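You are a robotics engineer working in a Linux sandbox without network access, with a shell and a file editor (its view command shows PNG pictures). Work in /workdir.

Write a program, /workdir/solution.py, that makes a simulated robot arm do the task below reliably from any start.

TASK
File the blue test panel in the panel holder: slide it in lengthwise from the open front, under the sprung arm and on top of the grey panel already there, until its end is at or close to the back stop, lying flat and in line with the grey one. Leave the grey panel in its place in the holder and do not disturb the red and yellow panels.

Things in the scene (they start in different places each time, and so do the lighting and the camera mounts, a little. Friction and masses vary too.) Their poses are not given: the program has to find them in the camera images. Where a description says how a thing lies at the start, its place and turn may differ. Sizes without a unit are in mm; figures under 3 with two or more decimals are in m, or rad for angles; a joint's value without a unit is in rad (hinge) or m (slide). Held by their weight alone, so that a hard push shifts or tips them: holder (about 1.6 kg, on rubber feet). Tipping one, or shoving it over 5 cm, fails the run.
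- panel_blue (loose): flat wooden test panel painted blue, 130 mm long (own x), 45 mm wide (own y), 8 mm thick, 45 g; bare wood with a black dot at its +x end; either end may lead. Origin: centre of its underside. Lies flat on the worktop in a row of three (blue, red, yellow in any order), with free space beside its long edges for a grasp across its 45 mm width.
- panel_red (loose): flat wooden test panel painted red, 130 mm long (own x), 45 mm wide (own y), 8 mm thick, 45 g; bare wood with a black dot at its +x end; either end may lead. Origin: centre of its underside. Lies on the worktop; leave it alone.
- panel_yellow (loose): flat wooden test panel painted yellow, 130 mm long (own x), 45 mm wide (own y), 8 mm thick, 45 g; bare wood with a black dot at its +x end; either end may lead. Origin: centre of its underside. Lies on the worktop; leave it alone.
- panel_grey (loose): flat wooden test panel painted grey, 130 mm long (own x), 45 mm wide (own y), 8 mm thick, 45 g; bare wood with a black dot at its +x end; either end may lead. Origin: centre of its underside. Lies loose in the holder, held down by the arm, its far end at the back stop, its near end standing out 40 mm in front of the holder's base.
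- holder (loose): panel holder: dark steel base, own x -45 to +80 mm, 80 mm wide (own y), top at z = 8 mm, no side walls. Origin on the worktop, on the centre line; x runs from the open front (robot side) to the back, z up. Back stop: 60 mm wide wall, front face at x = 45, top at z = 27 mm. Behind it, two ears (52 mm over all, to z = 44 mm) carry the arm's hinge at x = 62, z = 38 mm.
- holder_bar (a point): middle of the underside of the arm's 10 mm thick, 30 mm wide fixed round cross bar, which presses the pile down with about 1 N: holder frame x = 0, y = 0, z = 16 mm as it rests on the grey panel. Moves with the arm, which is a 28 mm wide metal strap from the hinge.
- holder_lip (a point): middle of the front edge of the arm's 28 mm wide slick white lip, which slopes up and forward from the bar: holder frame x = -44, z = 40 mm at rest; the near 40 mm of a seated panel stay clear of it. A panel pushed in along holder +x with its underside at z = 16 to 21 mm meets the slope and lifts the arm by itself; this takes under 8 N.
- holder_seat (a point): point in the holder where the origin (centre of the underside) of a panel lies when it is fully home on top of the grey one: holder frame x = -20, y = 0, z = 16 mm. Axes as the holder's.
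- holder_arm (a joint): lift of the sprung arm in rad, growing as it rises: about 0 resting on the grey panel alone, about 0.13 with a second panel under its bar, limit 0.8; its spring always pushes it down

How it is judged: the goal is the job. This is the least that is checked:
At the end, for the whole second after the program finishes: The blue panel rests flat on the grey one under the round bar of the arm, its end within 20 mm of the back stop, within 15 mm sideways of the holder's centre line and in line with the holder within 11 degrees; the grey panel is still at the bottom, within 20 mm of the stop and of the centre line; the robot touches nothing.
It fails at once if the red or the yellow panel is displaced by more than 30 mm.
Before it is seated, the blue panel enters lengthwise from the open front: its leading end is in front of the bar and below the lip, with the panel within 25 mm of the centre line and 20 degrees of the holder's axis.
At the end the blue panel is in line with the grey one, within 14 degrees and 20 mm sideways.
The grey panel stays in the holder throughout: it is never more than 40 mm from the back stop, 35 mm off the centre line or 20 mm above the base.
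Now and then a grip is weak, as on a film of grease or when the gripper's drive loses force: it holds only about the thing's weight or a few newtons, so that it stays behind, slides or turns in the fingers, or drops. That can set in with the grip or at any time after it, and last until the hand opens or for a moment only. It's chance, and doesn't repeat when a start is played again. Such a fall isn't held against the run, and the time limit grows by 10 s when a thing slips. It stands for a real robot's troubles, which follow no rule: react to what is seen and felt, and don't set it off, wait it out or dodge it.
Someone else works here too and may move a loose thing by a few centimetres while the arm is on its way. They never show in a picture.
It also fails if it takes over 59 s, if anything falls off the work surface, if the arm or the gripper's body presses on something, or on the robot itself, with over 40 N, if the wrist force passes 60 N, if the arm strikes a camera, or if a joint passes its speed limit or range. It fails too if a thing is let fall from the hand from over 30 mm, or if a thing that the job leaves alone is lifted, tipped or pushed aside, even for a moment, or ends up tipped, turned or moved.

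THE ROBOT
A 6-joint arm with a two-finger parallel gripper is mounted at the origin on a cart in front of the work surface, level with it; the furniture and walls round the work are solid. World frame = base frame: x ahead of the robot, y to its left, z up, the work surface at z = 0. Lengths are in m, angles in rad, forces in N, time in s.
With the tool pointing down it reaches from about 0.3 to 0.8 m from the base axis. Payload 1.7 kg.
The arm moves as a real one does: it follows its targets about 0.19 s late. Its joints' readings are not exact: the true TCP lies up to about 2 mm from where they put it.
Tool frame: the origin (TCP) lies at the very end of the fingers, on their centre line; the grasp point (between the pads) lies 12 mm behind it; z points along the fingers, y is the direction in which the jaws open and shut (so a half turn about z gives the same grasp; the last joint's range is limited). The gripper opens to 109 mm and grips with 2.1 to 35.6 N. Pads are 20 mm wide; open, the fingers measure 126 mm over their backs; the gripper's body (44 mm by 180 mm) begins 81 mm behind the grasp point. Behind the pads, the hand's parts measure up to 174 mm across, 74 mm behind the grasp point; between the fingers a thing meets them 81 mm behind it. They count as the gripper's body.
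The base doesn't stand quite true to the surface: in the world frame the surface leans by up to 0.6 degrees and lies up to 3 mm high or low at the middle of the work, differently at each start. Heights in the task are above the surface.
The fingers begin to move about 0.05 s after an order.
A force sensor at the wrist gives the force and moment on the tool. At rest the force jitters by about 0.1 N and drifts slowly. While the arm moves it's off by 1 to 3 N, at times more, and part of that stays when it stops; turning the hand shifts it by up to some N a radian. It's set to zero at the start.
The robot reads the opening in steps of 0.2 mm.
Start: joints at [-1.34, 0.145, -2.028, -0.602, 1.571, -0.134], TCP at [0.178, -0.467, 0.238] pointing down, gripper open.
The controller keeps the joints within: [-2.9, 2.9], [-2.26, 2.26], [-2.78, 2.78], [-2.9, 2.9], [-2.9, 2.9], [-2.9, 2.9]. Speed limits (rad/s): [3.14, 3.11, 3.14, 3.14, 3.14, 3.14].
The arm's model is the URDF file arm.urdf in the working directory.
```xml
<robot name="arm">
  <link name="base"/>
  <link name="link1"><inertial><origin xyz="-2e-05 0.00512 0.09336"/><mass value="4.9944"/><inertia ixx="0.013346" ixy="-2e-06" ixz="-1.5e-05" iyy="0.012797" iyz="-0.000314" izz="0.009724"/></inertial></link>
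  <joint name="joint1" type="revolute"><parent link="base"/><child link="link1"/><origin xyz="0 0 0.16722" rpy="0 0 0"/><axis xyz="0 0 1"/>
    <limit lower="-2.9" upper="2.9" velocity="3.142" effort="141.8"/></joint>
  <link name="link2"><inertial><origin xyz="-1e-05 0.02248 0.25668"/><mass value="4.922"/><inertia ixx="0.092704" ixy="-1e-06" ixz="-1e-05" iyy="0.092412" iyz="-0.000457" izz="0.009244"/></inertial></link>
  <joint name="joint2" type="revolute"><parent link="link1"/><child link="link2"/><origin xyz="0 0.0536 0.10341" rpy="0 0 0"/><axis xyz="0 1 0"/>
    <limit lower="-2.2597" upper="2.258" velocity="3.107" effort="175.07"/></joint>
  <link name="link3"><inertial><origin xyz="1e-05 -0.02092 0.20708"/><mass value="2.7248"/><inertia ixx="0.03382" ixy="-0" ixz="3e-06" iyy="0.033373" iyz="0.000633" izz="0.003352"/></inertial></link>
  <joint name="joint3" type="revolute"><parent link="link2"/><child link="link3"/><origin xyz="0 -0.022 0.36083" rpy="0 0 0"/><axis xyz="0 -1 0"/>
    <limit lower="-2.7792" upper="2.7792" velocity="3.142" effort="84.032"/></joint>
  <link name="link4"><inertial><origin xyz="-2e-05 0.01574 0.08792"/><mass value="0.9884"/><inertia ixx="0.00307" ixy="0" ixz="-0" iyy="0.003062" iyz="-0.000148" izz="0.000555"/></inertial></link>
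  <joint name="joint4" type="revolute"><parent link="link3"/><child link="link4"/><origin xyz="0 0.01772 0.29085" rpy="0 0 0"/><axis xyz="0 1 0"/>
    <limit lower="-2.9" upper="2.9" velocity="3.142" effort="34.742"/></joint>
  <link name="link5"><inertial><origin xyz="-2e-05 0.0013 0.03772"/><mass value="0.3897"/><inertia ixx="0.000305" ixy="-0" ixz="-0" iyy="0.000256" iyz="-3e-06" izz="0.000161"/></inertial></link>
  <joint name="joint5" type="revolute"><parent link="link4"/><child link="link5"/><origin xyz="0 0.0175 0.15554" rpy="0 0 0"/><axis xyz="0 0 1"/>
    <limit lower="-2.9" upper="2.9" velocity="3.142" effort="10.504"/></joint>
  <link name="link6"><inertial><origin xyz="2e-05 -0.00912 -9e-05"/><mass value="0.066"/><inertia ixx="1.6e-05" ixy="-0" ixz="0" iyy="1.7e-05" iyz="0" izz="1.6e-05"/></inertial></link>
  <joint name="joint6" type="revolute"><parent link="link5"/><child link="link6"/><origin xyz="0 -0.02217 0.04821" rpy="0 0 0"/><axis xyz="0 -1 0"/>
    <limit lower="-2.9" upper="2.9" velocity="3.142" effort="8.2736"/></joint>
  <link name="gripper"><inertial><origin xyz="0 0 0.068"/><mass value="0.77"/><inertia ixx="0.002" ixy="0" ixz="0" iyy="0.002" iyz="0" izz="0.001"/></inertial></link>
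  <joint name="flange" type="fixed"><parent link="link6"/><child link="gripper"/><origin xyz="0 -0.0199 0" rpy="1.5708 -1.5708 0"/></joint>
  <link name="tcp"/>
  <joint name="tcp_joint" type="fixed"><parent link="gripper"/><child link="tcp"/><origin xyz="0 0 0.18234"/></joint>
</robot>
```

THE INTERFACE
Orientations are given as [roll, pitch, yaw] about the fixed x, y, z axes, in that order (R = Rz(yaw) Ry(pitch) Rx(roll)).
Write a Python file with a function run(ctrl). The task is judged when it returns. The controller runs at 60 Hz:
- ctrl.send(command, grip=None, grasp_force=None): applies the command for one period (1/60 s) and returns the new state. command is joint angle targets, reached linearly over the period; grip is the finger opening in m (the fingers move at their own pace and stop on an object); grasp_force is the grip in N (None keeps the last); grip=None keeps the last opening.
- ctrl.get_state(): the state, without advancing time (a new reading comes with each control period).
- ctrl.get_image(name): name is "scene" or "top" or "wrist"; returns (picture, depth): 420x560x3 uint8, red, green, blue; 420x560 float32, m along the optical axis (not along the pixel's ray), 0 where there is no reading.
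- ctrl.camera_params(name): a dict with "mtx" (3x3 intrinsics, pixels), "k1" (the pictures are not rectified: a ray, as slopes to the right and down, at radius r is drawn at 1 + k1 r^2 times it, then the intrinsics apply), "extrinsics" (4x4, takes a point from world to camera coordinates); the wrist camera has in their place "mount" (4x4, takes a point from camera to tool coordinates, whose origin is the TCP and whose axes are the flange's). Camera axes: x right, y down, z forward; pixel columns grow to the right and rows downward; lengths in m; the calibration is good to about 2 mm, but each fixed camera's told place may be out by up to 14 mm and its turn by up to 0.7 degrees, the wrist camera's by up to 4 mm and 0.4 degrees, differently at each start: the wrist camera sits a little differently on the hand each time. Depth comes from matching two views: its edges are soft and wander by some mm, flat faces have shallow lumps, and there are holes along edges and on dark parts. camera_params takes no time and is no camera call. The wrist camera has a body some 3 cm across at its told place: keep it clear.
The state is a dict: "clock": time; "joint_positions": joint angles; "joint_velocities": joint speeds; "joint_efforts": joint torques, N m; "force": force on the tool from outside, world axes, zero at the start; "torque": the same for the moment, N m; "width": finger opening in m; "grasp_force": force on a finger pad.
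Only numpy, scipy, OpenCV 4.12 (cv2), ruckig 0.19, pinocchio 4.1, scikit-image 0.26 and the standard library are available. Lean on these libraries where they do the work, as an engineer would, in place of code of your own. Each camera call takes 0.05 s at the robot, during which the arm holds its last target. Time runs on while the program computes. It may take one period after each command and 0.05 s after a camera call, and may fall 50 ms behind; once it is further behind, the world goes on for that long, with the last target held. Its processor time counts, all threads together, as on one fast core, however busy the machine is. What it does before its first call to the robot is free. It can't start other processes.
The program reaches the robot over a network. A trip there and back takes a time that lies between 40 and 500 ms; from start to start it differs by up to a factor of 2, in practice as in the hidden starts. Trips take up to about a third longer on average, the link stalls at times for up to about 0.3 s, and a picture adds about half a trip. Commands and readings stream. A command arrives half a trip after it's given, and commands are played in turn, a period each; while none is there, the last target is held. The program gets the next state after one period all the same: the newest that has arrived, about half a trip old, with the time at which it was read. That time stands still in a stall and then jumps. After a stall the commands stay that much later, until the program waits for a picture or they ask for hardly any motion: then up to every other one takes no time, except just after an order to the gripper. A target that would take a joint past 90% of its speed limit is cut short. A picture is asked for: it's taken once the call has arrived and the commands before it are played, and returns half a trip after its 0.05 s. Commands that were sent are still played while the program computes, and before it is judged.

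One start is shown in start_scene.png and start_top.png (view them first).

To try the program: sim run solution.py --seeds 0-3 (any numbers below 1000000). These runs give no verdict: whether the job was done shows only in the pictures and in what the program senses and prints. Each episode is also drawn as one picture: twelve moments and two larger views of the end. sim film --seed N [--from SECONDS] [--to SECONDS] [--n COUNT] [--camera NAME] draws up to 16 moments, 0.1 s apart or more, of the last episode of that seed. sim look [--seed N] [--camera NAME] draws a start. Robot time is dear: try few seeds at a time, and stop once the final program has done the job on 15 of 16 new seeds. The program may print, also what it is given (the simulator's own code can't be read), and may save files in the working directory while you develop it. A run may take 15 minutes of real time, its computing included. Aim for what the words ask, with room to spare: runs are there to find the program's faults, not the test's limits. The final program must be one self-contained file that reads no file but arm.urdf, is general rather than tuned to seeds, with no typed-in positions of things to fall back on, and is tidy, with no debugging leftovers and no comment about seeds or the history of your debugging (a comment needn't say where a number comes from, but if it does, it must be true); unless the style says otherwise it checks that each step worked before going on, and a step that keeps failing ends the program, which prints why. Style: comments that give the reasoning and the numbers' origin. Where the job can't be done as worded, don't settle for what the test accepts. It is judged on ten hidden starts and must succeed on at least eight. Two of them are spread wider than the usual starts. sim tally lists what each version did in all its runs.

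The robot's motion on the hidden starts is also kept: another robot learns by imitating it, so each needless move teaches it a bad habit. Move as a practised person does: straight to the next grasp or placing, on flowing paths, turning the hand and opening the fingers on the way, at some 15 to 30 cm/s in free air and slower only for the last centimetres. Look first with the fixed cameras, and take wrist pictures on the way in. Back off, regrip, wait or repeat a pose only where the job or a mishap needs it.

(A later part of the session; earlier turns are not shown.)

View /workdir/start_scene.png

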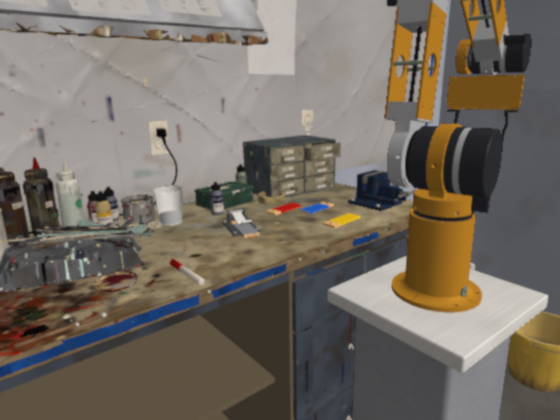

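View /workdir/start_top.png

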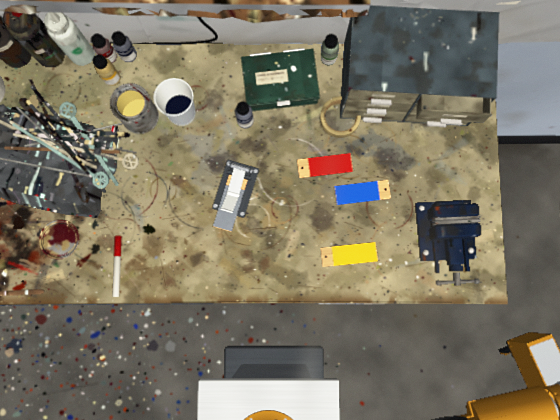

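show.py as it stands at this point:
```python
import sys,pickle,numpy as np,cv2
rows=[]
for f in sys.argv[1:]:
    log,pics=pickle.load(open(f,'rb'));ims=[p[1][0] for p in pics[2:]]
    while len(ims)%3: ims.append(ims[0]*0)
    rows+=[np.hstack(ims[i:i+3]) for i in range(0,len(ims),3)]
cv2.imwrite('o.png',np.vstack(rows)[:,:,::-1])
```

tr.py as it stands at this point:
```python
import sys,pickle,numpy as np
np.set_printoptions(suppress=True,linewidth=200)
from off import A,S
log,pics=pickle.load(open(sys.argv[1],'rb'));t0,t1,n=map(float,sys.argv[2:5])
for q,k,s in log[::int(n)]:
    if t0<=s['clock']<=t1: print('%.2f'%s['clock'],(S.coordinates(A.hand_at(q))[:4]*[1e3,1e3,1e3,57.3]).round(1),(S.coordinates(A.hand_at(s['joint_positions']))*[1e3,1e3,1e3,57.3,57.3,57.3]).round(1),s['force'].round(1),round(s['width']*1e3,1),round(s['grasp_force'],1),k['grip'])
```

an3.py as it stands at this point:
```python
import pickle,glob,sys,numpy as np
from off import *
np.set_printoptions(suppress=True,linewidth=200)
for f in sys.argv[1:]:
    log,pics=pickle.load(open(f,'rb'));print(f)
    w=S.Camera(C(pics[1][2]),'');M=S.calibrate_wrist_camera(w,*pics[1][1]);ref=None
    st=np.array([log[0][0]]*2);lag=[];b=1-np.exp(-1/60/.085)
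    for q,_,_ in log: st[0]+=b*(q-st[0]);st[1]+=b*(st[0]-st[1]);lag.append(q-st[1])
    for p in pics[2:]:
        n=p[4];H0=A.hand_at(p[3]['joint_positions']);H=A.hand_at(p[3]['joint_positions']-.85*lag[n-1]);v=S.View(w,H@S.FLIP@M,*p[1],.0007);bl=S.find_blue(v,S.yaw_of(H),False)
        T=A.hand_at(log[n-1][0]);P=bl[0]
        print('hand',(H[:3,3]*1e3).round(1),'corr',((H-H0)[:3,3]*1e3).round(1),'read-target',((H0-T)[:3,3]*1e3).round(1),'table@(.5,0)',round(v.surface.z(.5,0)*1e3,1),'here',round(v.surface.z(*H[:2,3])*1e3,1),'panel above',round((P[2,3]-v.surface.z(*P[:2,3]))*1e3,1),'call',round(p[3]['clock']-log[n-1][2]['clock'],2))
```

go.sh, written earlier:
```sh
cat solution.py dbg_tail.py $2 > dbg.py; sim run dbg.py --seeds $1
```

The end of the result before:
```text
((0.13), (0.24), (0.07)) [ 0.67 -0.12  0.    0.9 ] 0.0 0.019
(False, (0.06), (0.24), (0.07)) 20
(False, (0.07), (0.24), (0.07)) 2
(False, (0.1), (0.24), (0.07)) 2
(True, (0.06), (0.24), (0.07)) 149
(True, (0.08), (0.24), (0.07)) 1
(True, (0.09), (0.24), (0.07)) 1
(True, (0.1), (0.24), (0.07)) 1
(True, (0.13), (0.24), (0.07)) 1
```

```bash
cd /workdir; sim run solution.py --seeds 108,200-206 | grep -v -e drawn -e printed: | sed 's/(forces smoothed.*limit)//'
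```

```bash
cd /workdir; sim run solution.py --seeds 207-215 | grep -v -e drawn -e printed: | sed 's/(forces smoothed.*limit)//'; python - <<'E'
import cv2,glob,numpy as np
ims=[]
for s in range(200,216):
    im=cv2.imread(sorted(glob.glob(f'pics/film_*_{s}.png'))[-1])[675:]
    ims.append(np.hstack([im[0:300,200:360],cv2.copyMakeBorder(im[110:340,780:1080],35,35,0,0,0)]))
cv2.imwrite('o.png',np.vstack([np.hstack(ims[i:i+4]) for i in range(0,16,4)]))
E
```

View /workdir/o.png

```text
seed 108: ran (13.11 s, 0.32 s of it while the program computed)
  peaks : {'wrist_N': 4.32, 'joint_speed': 0.36}; upsets: ['panel_blue was moved 27 mm at 2.9 s']
    panel 2.0 mm from the stop, -0.6 mm off the centre line, turned 0.6 degrees
    done: the blue panel is filed
seed 200: ran (13.17 s, 0.38 s of it while the program computed)
  peaks : {'wrist_N': 4.88, 'joint_speed': 0.36}
    panel 2.2 mm from the stop, 1.8 mm off the centre line, turned 0.4 degrees
    done: the blue panel is filed
seed 201: ran (13.47 s, 0.32 s of it while the program computed)
  peaks : {'wrist_N': 6.19, 'joint_speed': 0.33}
    panel 1.6 mm from the stop, 0.0 mm off the centre line, turned -0.4 degrees
    done: the blue panel is filed
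seed 202: ran (13.97 s, 0.28 s of it while the program computed)
  peaks : {'wrist_N': 16.01, 'joint_speed': 0.29}
    panel 2.9 mm from the stop, 0.6 mm off the centre line, turned 0.1 degrees
    done: the blue panel is filed
seed 203: ran (12.99 s, 0.27 s of it while the program computed)
  peaks : {'wrist_N': 6.03, 'joint_speed': 0.23}; upsets: ['panel_blue was moved 23 mm at 2.7 s']
    panel 3.3 mm from the stop, 4.2 mm off the centre line, turned 0.2 degrees
    done: the blue panel is filed
seed 204: ran (13.32 s, 0.28 s of it while the program computed)
  peaks : {'wrist_N': 6.61, 'joint_speed': 0.46}
    panel 1.8 mm from the stop, 0.8 mm off the centre line, turned 0.2 degrees
    done: the blue panel is filed
seed 205: ran (18.05 s, 0.49 s of it while the program computed)
  peaks : {'wrist_N': 6.51, 'joint_speed': 0.23}; upsets: ['panel_blue was moved 21 mm at 2.5 s']
    panel 15.9 mm from the stop, -17.2 mm off the centre line, turned -14.7 degrees
    panel 1.7 mm from the stop, -0.3 mm off the centre line, turned -0.5 degrees
    done: the blue panel is filed
seed 206: ran (12.14 s, 0.33 s of it while the program computed)
  peaks : {'wrist_N': 6.92, 'joint_speed': 0.52}; upsets: ['panel_blue was moved 22 mm at 2.6 s']
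    panel 3.1 mm from the stop, 0.2 mm off the centre line, turned -0.3 degrees
    done: the blue panel is filed
8 run
```

```text
seed 207: ran (13.02 s, 0.36 s of it while the program computed)
  peaks : {'wrist_N': 5.17, 'joint_speed': 0.18}; upsets: ['panel_blue was moved 16 mm at 2.4 s']
    panel 1.8 mm from the stop, 1.1 mm off the centre line, turned 0.2 degrees
    done: the blue panel is filed
seed 208: ran (13.05 s, 0.39 s of it while the program computed)
  peaks : {'wrist_N': 4.23, 'joint_speed': 0.19}
    panel 2.3 mm from the stop, 1.9 mm off the centre line, turned 0.3 degrees
    done: the blue panel is filed
seed 209: ran (12.56 s, 0.37 s of it while the program computed)
  peaks : {'wrist_N': 5.37, 'joint_speed': 0.33}
    panel 3.4 mm from the stop, 0.6 mm off the centre line, turned -0.4 degrees
    done: the blue panel is filed
seed 210: ran (12.27 s, 0.38 s of it while the program computed)
  peaks : {'wrist_N': 4.46, 'joint_speed': 0.2}; upsets: ['panel_blue was moved 23 mm at 2.6 s']
    panel 2.2 mm from the stop, -0.2 mm off the centre line, turned -0.4 degrees
    done: the blue panel is filed
seed 211: ran (13.33 s, 0.3 s of it while the program computed)
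  peaks : {'wrist_N': 4.69, 'joint_speed': 0.28}; upsets: ['panel_blue was moved 22 mm at 3.0 s']
    panel 2.9 mm from the stop, 1.9 mm off the centre line, turned 0.2 degrees
    done: the blue panel is filed
seed 212: ran (12.37 s, 0.33 s of it while the program computed)
  peaks : {'wrist_N': 4.15, 'joint_speed': 0.34}
    panel 3.2 mm from the stop, 2.2 mm off the centre line, turned 0.5 degrees
    done: the blue panel is filed
seed 213: ran (12.61 s, 0.3 s of it while the program computed)
  peaks : {'wrist_N': 5.22, 'joint_speed': 0.18}
    panel 1.7 mm from the stop, 0.2 mm off the centre line, turned -0.3 degrees
    done: the blue panel is filed
seed 214: ran (13.14 s, 0.38 s of it while the program computed)
  peaks : {'wrist_N': 4.35, 'joint_speed': 0.24}; upsets: ['panel_blue was moved 24 mm at 2.8 s']
    panel 2.7 mm from the stop, -0.0 mm off the centre line, turned -0.5 degrees
    done: the blue panel is filed
seed 215: ran (12.33 s, 0.28 s of it while the program computed)
  peaks : {'wrist_N': 6.49, 'joint_speed': 0.3}; upsets: ['panel_blue was moved 25 mm at 2.2 s']
    panel 2.1 mm from the stop, 3.1 mm off the centre line, turned 0.7 degrees
    done: the blue panel is filed
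9 run
```

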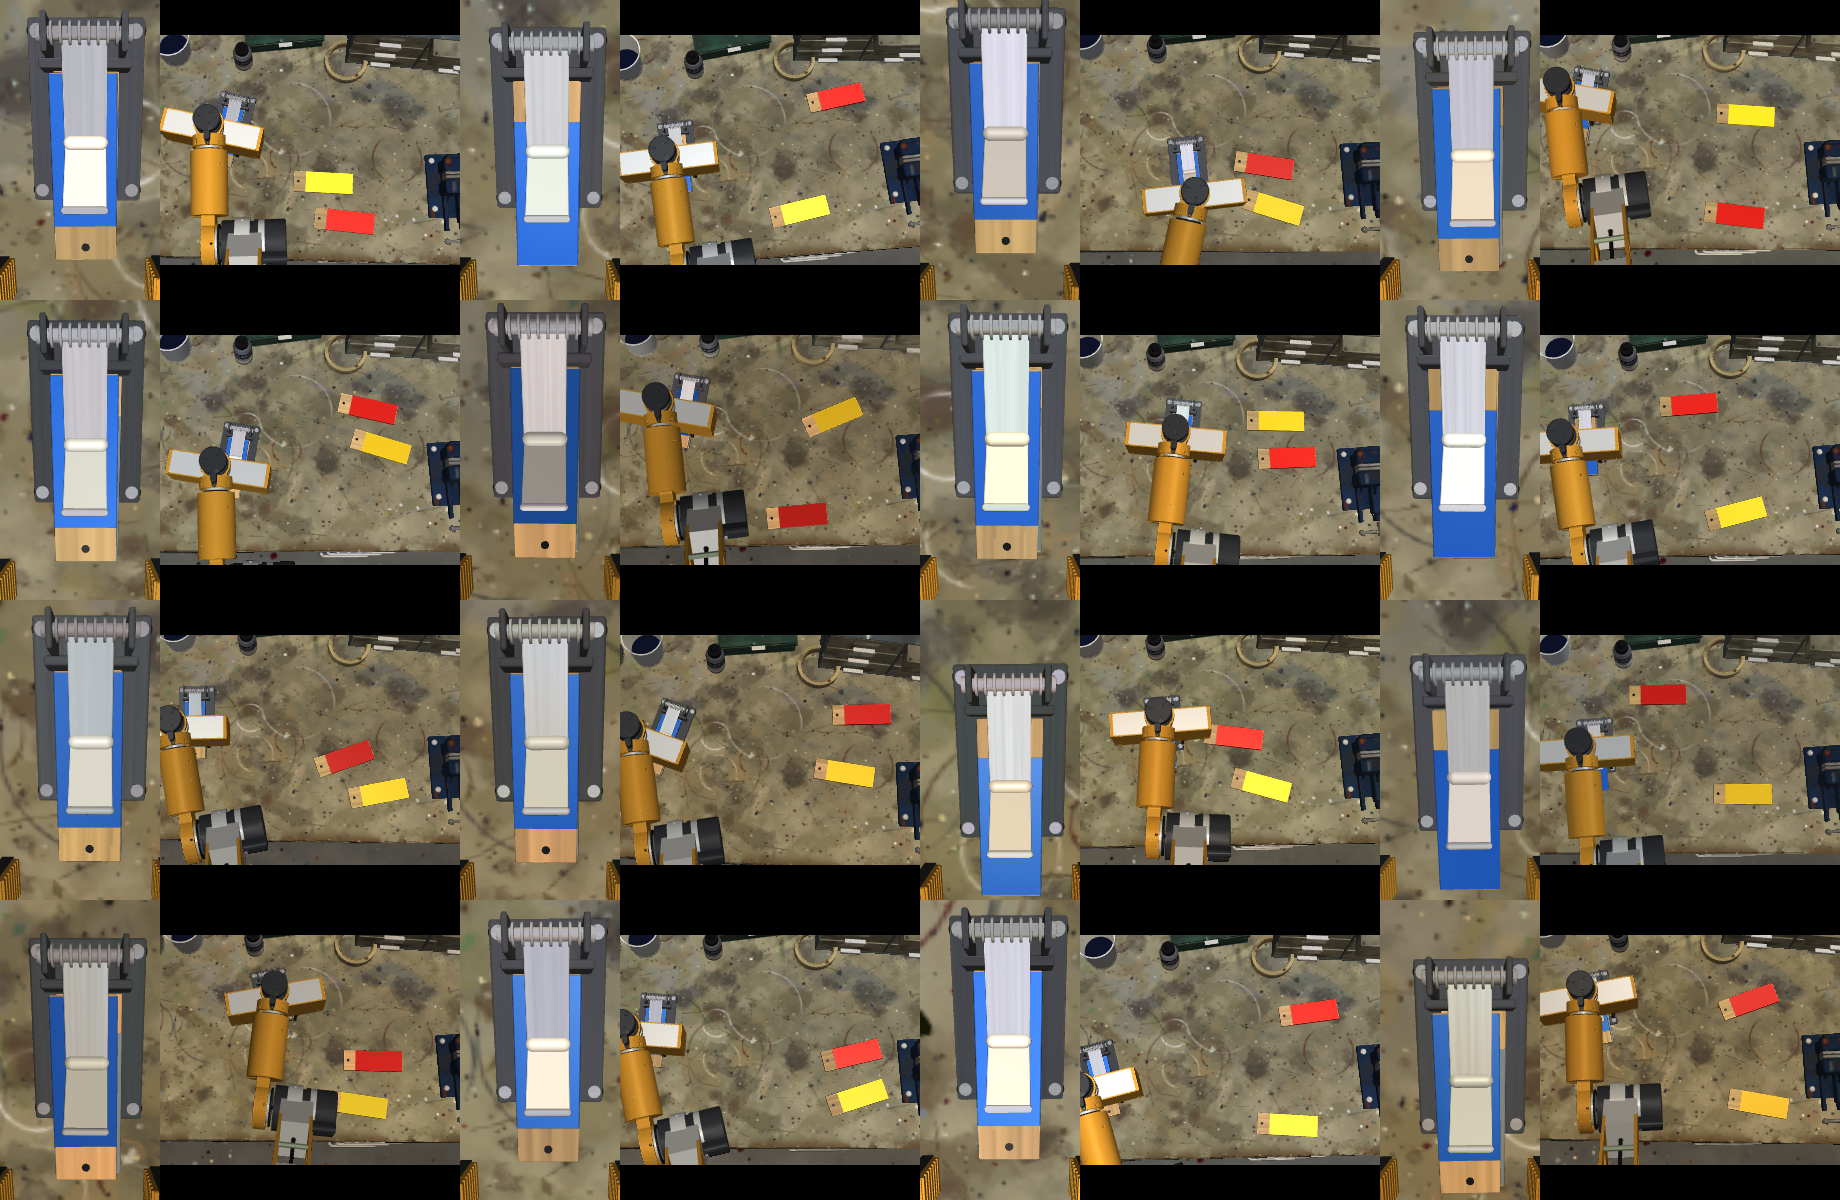

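```bash
cd /workdir; sim film --seed 205 --from 7 --to 13 --n 12 --camera wrist; cp pics/part_*_205.png p205.png; sh go.sh 202,205 | cut -c1-170 | tee l.txt; python show.py $(grep -o 'data/r_.*pkl' l.txt)
```

View /workdir/p205.png

View /workdir/o.png

```text
picture: /workdir/pics/part_1_205.png
seed 202: ran (14.07 s, 0.4 s of it while the program computed)
  peaks (forces smoothed over 0.04 s; joint_speed as a share of its limit): {'wrist_N': 17.57, 'joint_speed': 0.29}
  printed:
      locate_panel 0.00-3.82 dF=2.4 ([657.0, -292.3, -1.6, -72.4, -0.1, -0.2], False, 'holder', [491.4, -14.3, 0.0, 6.9])
      pick 3.82-5.71 dF=1.7 ([15.0, 0.0, -1.5], 0.04465, 25.0, 0.5)
      carry_to_holder 5.71-8.58 dF=4.7 ([14.4, 0.8, -1.6, -0.2, 0.2, -0.2], [490.4, -11.3, -1.7, 6.9, 0.1, -0.2])
      slide_in 8.58-10.62 dF=17.4 
      let_go_and_inspect 10.62-12.59 dF=18.0 ([-23.3, 0.5, 16.7, 0.2, -0.0, -0.0], [490.9, -11.8, -1.1, 6.9, 0.0, -0.3])
    panel 3.3 mm from the stop, 0.7 mm off the centre line, turned 0.2 degrees
    done: the blue panel is filed
    data/r_214356685.pkl
seed 205: ran (18.98 s, 0.71 s of it while the program computed)
  peaks (forces smoothed over 0.04 s; joint_speed as a share of its limit): {'wrist_N': 6.36, 'joint_speed': 0.2}; upsets: ['panel_blue was moved 21 mm at 2.6 s']
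  printed:
      locate_panel 0.00-3.58 dF=2.1 ([485.2, -300.1, 1.3, -12.5, -0.3, -0.3], False, 'holder', [620.0, 116.1, 0.0, -10.3])
      pick 3.58-5.09 dF=1.5 ([40.0, 0.0, -1.5], 0.04465, 25.0, 3.2)
      carry_to_holder 5.09-8.89 dF=5.2 ([39.7, 0.5, -2.3, -0.5, -0.6, -0.2], [614.5, 123.1, 3.3, 1.3, -0.4, -0.2])
      slide_in 8.89-10.86 dF=3.8 
      let_go_and_inspect 10.86-12.84 dF=3.3 ([-29.8, 2.4, 16.6, 12.3, -0.0, -0.0], [621.0, 114.6, 2.8, -10.6, -0.4, -0.1])
    panel 11.3 mm from the stop, 16.2 mm off the centre line, turned 12.3 degrees
      pick 12.84-14.62 dF=2.0 ([10.0, 0.0, -1.5], 0.04522, 0.4, 21.6)
      slide_in 14.62-15.51 dF=5.0 
      let_go_and_inspect 15.51-17.51 dF=4.6 ([-22.8, 0.0, 16.6, 0.1, 0.0, -0.0], [621.0, 115.1, 2.8, -10.6, -0.4, -0.1])
    panel 2.8 mm from the stop, 0.1 mm off the centre line, turned 0.1 degrees
    done: the blue panel is filed
    data/r_214360480.pkl
seed 202 drawn, picture: /workdir/pics/film_91_202.png
seed 205 drawn, picture: /workdir/pics/film_91_205.png
2 run
```

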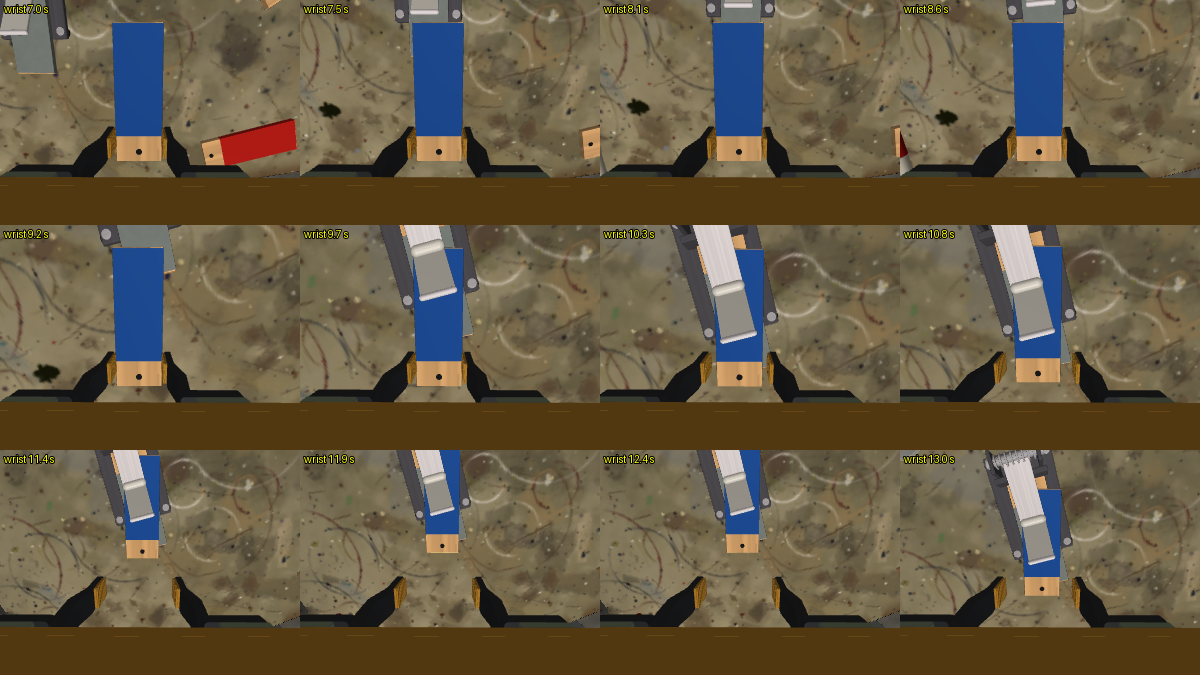

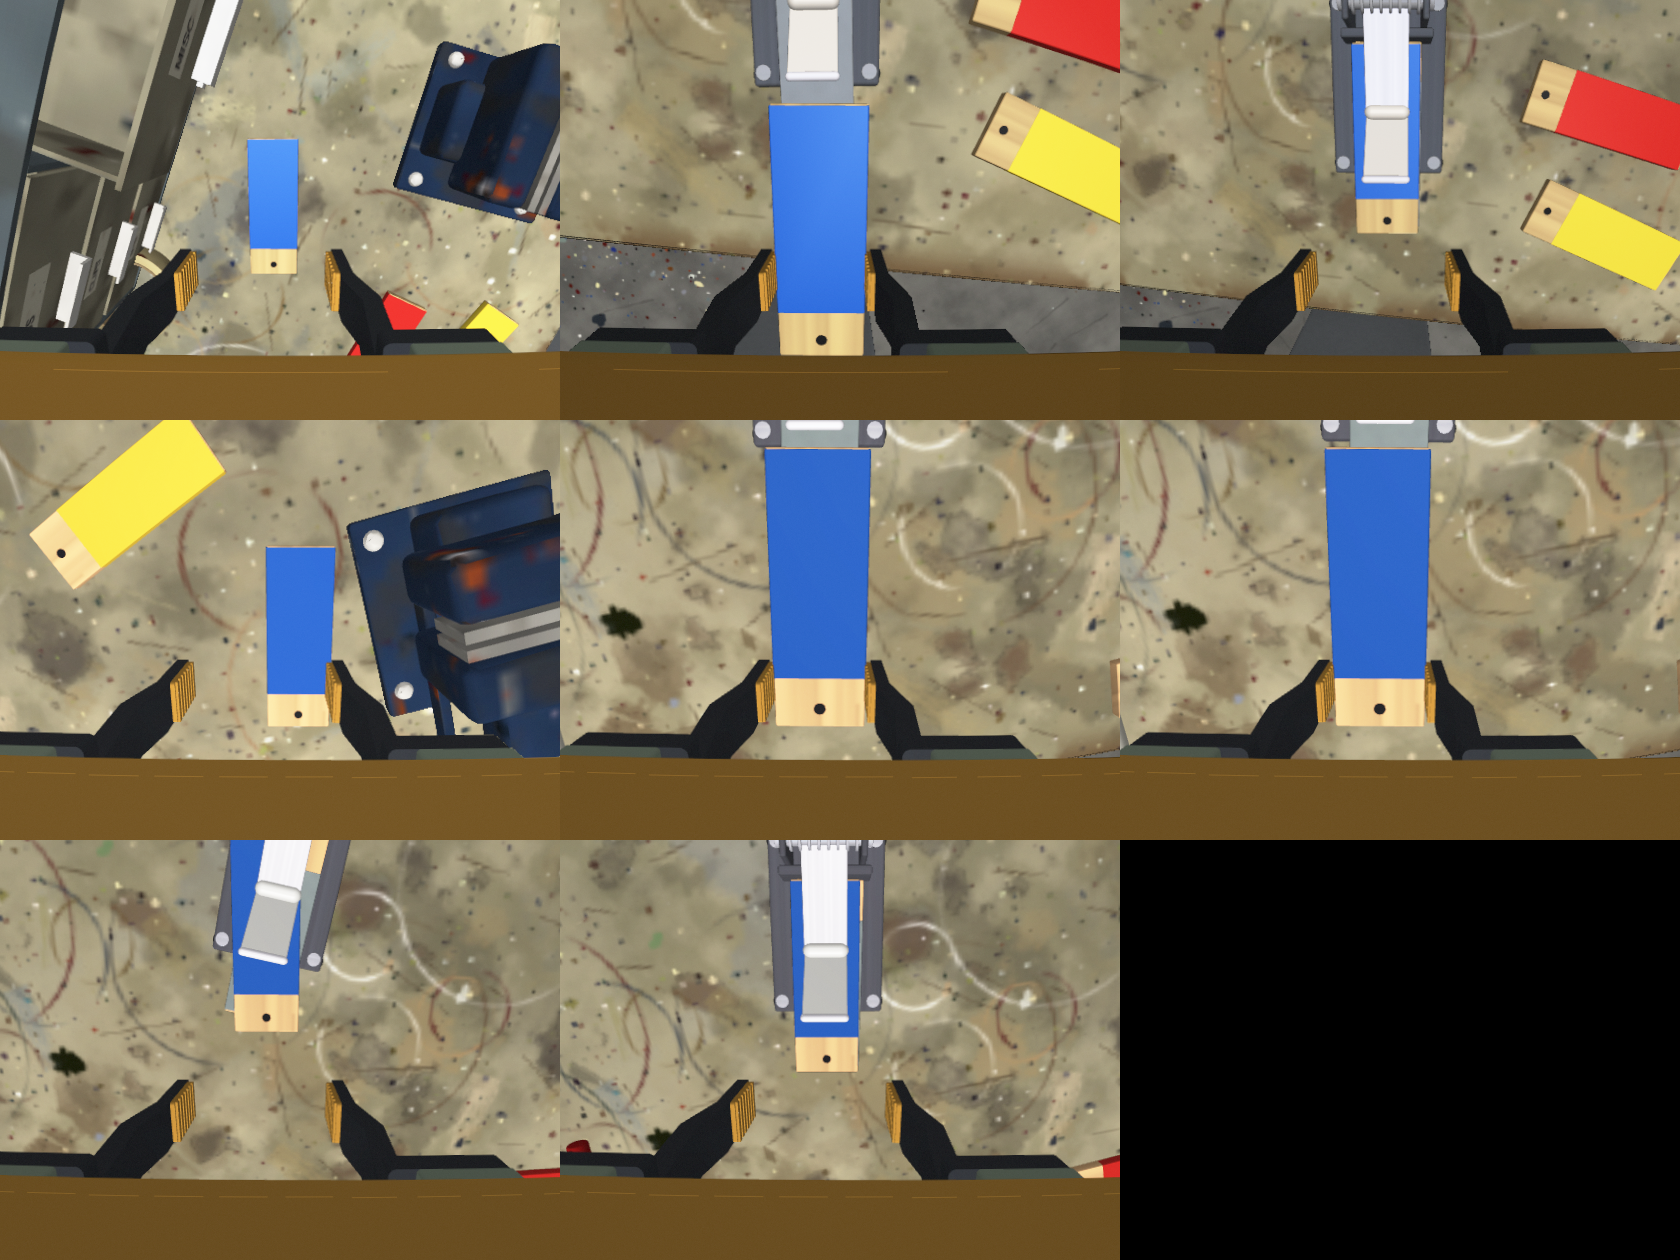

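```bash
cd /workdir; python tr.py data/r_214356685.pkl 8.3 11.1 4; python an3.py data/r_214356685.pkl
```

```text
8.72 [348.6 -31.7  71.5   6.9] [349.  -32.1  71.7   6.8  -0.   -0. ] [-0.1 -0.3 -0.6] 44.7 25.0 0.03
8.75 [348.6 -31.7  71.2   6.9] [348.9 -32.1  71.7   6.8  -0.   -0. ] [-0.2 -0.3 -0.4] 44.7 25.0 0.03
8.85 [348.8 -31.6  69.6   6.9] [348.8 -31.9  71.6   6.8  -0.   -0. ] [-0.1 -0.1 -0.5] 44.7 25.0 0.03
8.89 [349.4 -31.3  65.7   6.9] [348.7 -31.9  71.6   6.8  -0.   -0. ] [-0.1 -0.2 -0.5] 44.7 25.0 0.03
8.98 [350.3 -30.9  59.5   6.9] [348.7 -31.8  71.5   6.9  -0.   -0. ] [-0.2 -0.2 -0.5] 44.7 25.0 0.03
9.05 [351.4 -30.4  52.    6.9] [348.8 -31.8  71.5   6.9  -0.   -0. ] [-0.2 -0.4 -0.3] 44.7 25.0 0.03
9.05 [352.5 -29.9  44.1   7. ] [348.8 -31.8  71.5   6.9  -0.   -0. ] [-0.2 -0.4 -0.3] 44.7 25.0 0.03
9.16 [353.7 -29.4  36.2   7. ] [349.6 -31.8  70.4   6.9  -0.2  -0.1] [ 0.   0.2 -0.2] 44.7 25.0 0.03
9.25 [356.2 -28.7  28.6   7. ] [350.3 -31.6  66.3   7.   -0.2  -0.1] [-0.1  0.2 -0.5] 44.7 25.0 0.03
9.30 [361.1 -27.8  22.4   7. ] [349.8 -31.2  63.1   7.   -0.   -0. ] [-0.3  0.1 -1.3] 44.7 25.0 0.03
9.38 [368.2 -26.8  19.1   7. ] [350.5 -30.9  59.    7.1  -0.   -0. ] [ 0.3  0.3 -0.5] 44.7 25.0 0.03
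9.41 [376.1 -25.8  18.4   7. ] [350.8 -30.8  57.5   7.1  -0.1  -0. ] [ 0.4 -0.2  0. ] 44.7 25.0 0.03
9.53 [384.  -24.8  18.3   7. ] [350.7 -29.6  46.5   7.1   0.1   0. ] [-0.1 -0.1 -0.6] 44.7 25.0 0.03
9.58 [391.9 -23.9  18.3   7. ] [351.  -28.9  39.6   7.1   0.3   0.1] [-0.5 -0.3  0. ] 44.7 25.0 0.03
9.65 [399.9 -22.9  18.2   7. ] [352.6 -28.   31.7   7.1   0.5   0.2] [-0.9 -0.2 -0.9] 44.7 25.0 0.03
9.70 [407.8 -22.   18.2   7. ] [354.8 -27.3  26.2   7.1   0.7   0.3] [-0.6 -0.  -1.4] 44.7 25.0 0.03
9.78 [415.8 -21.   18.1   7. ] [362.7 -26.5  21.4   7.1   0.4   0.1] [ 0.3  0.5 -0.5] 44.7 25.0 0.03
9.84 [423.7 -20.   18.1   7. ] [369.1 -25.9  19.6   7.2   0.2   0.1] [-0.   0.2  0. ] 44.7 25.0 0.03
9.90 [431.7 -19.1  18.    7. ] [375.  -25.   17.5   7.2   0.3   0.1] [-2.3 -0.9  2. ] 44.7 25.0 0.03
9.97 [439.5 -18.1  17.9   7. ] [383.7 -23.9  16.5   7.2   0.2   0.1] [-2.1 -0.4  3.5] 44.7 25.0 0.03
10.02 [446.3 -17.3  17.9   7. ] [388.7 -23.4  16.4   7.2   0.1   0. ] [-1.5 -0.9  3.6] 44.7 25.0 0.03
10.09 [451.3 -16.7  17.9   7. ] [397.8 -22.4  16.3   7.2   0.1   0. ] [-3.3 -0.5  5.1] 44.7 25.0 0.03
10.09 [453.7 -16.4  17.8   7. ] [397.8 -22.4  16.3   7.2   0.1   0. ] [-3.3 -0.5  5.1] 44.7 25.0 0.03
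10.25 [454.4 -16.3  17.8   7. ] [416.9 -20.3  16.4   7.2  -0.   -0. ] [-3.4 -1.5  9.6] 44.7 25.0 0.03
10.32 [454.4 -16.3  17.8   7. ] [425.3 -19.5  16.6   7.2  -0.1  -0.1] [-4.6 -1.7 12.1] 44.7 25.0 0.03
10.36 [454.4 -16.3  17.8   7. ] [430.3 -19.   16.9   7.2  -0.2  -0.1] [-4.  -0.2 13.1] 44.7 25.0 0.03
10.42 [454.4 -16.3  17.8   7. ] [436.3 -18.3  17.1   7.2  -0.3  -0.1] [-5.  -0.7 14.2] 44.7 25.0 0.03
10.47 [454.4 -16.3  17.8   7. ] [441.4 -17.7  17.2   7.2  -0.3  -0.1] [-5.3 -0.5 15.7] 44.7 25.0 0.03
10.58 [454.4 -16.3  17.8   7. ] [448.5 -16.9  17.4   7.2  -0.3  -0.1] [-4.8 -1.3 15.9] 44.7 25.0 0.03
10.64 [454.4 -16.3  17.8   7. ] [450.8 -16.6  17.4   7.2  -0.3  -0.1] [-5.  -0.7 16. ] 44.7 25.0 0.066
10.72 [454.4 -16.3  17.8   7. ] [452.5 -16.4  17.4   7.2  -0.3  -0.1] [-5.2 -0.8 16.5] 44.7 25.0 0.066
10.78 [454.4 -16.3  17.8   7. ] [453.1 -16.3  17.4   7.2  -0.3  -0.1] [-5.  -0.8 16.7] 44.7 25.0 0.066
10.85 [454.4 -16.3  17.8   7. ] [453.2 -16.1  17.    7.2  -0.2  -0.1] [0.1 0.4 0. ] 45.8 0.0 0.066
10.92 [454.4 -16.3  17.9   7. ] [452.1 -15.8  15.9   7.2   0.    0. ] [-0.2 -0.3  0.2] 53.2 0.0 0.066
10.98 [454.4 -16.3  18.4   7. ] [452.  -15.8  15.6   7.2   0.1   0. ] [-0.4 -0.3 -0.2] 61.9 0.0 0.066
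11.03 [454.4 -16.3  20.5   7. ] [452.2 -15.8  15.5   7.1   0.2   0. ] [-0.3 -0.1  0.1] 64.6 0.0 0.066
data/r_214356685.pkl
Traceback (most recent call last):
  File "/workdir/an3.py", line 6, in <module>
    w=S.Camera(C(pics[1][2]),'');M=S.calibrate_wrist_camera(w,*pics[1][1]);ref=None
                                   ~~~~~~~~~~~~~~~~~~~~~~~~^^^^^^^^^^^^^^^
TypeError: calibrate_wrist_camera() missing 1 required positional argument: 'depth'
```

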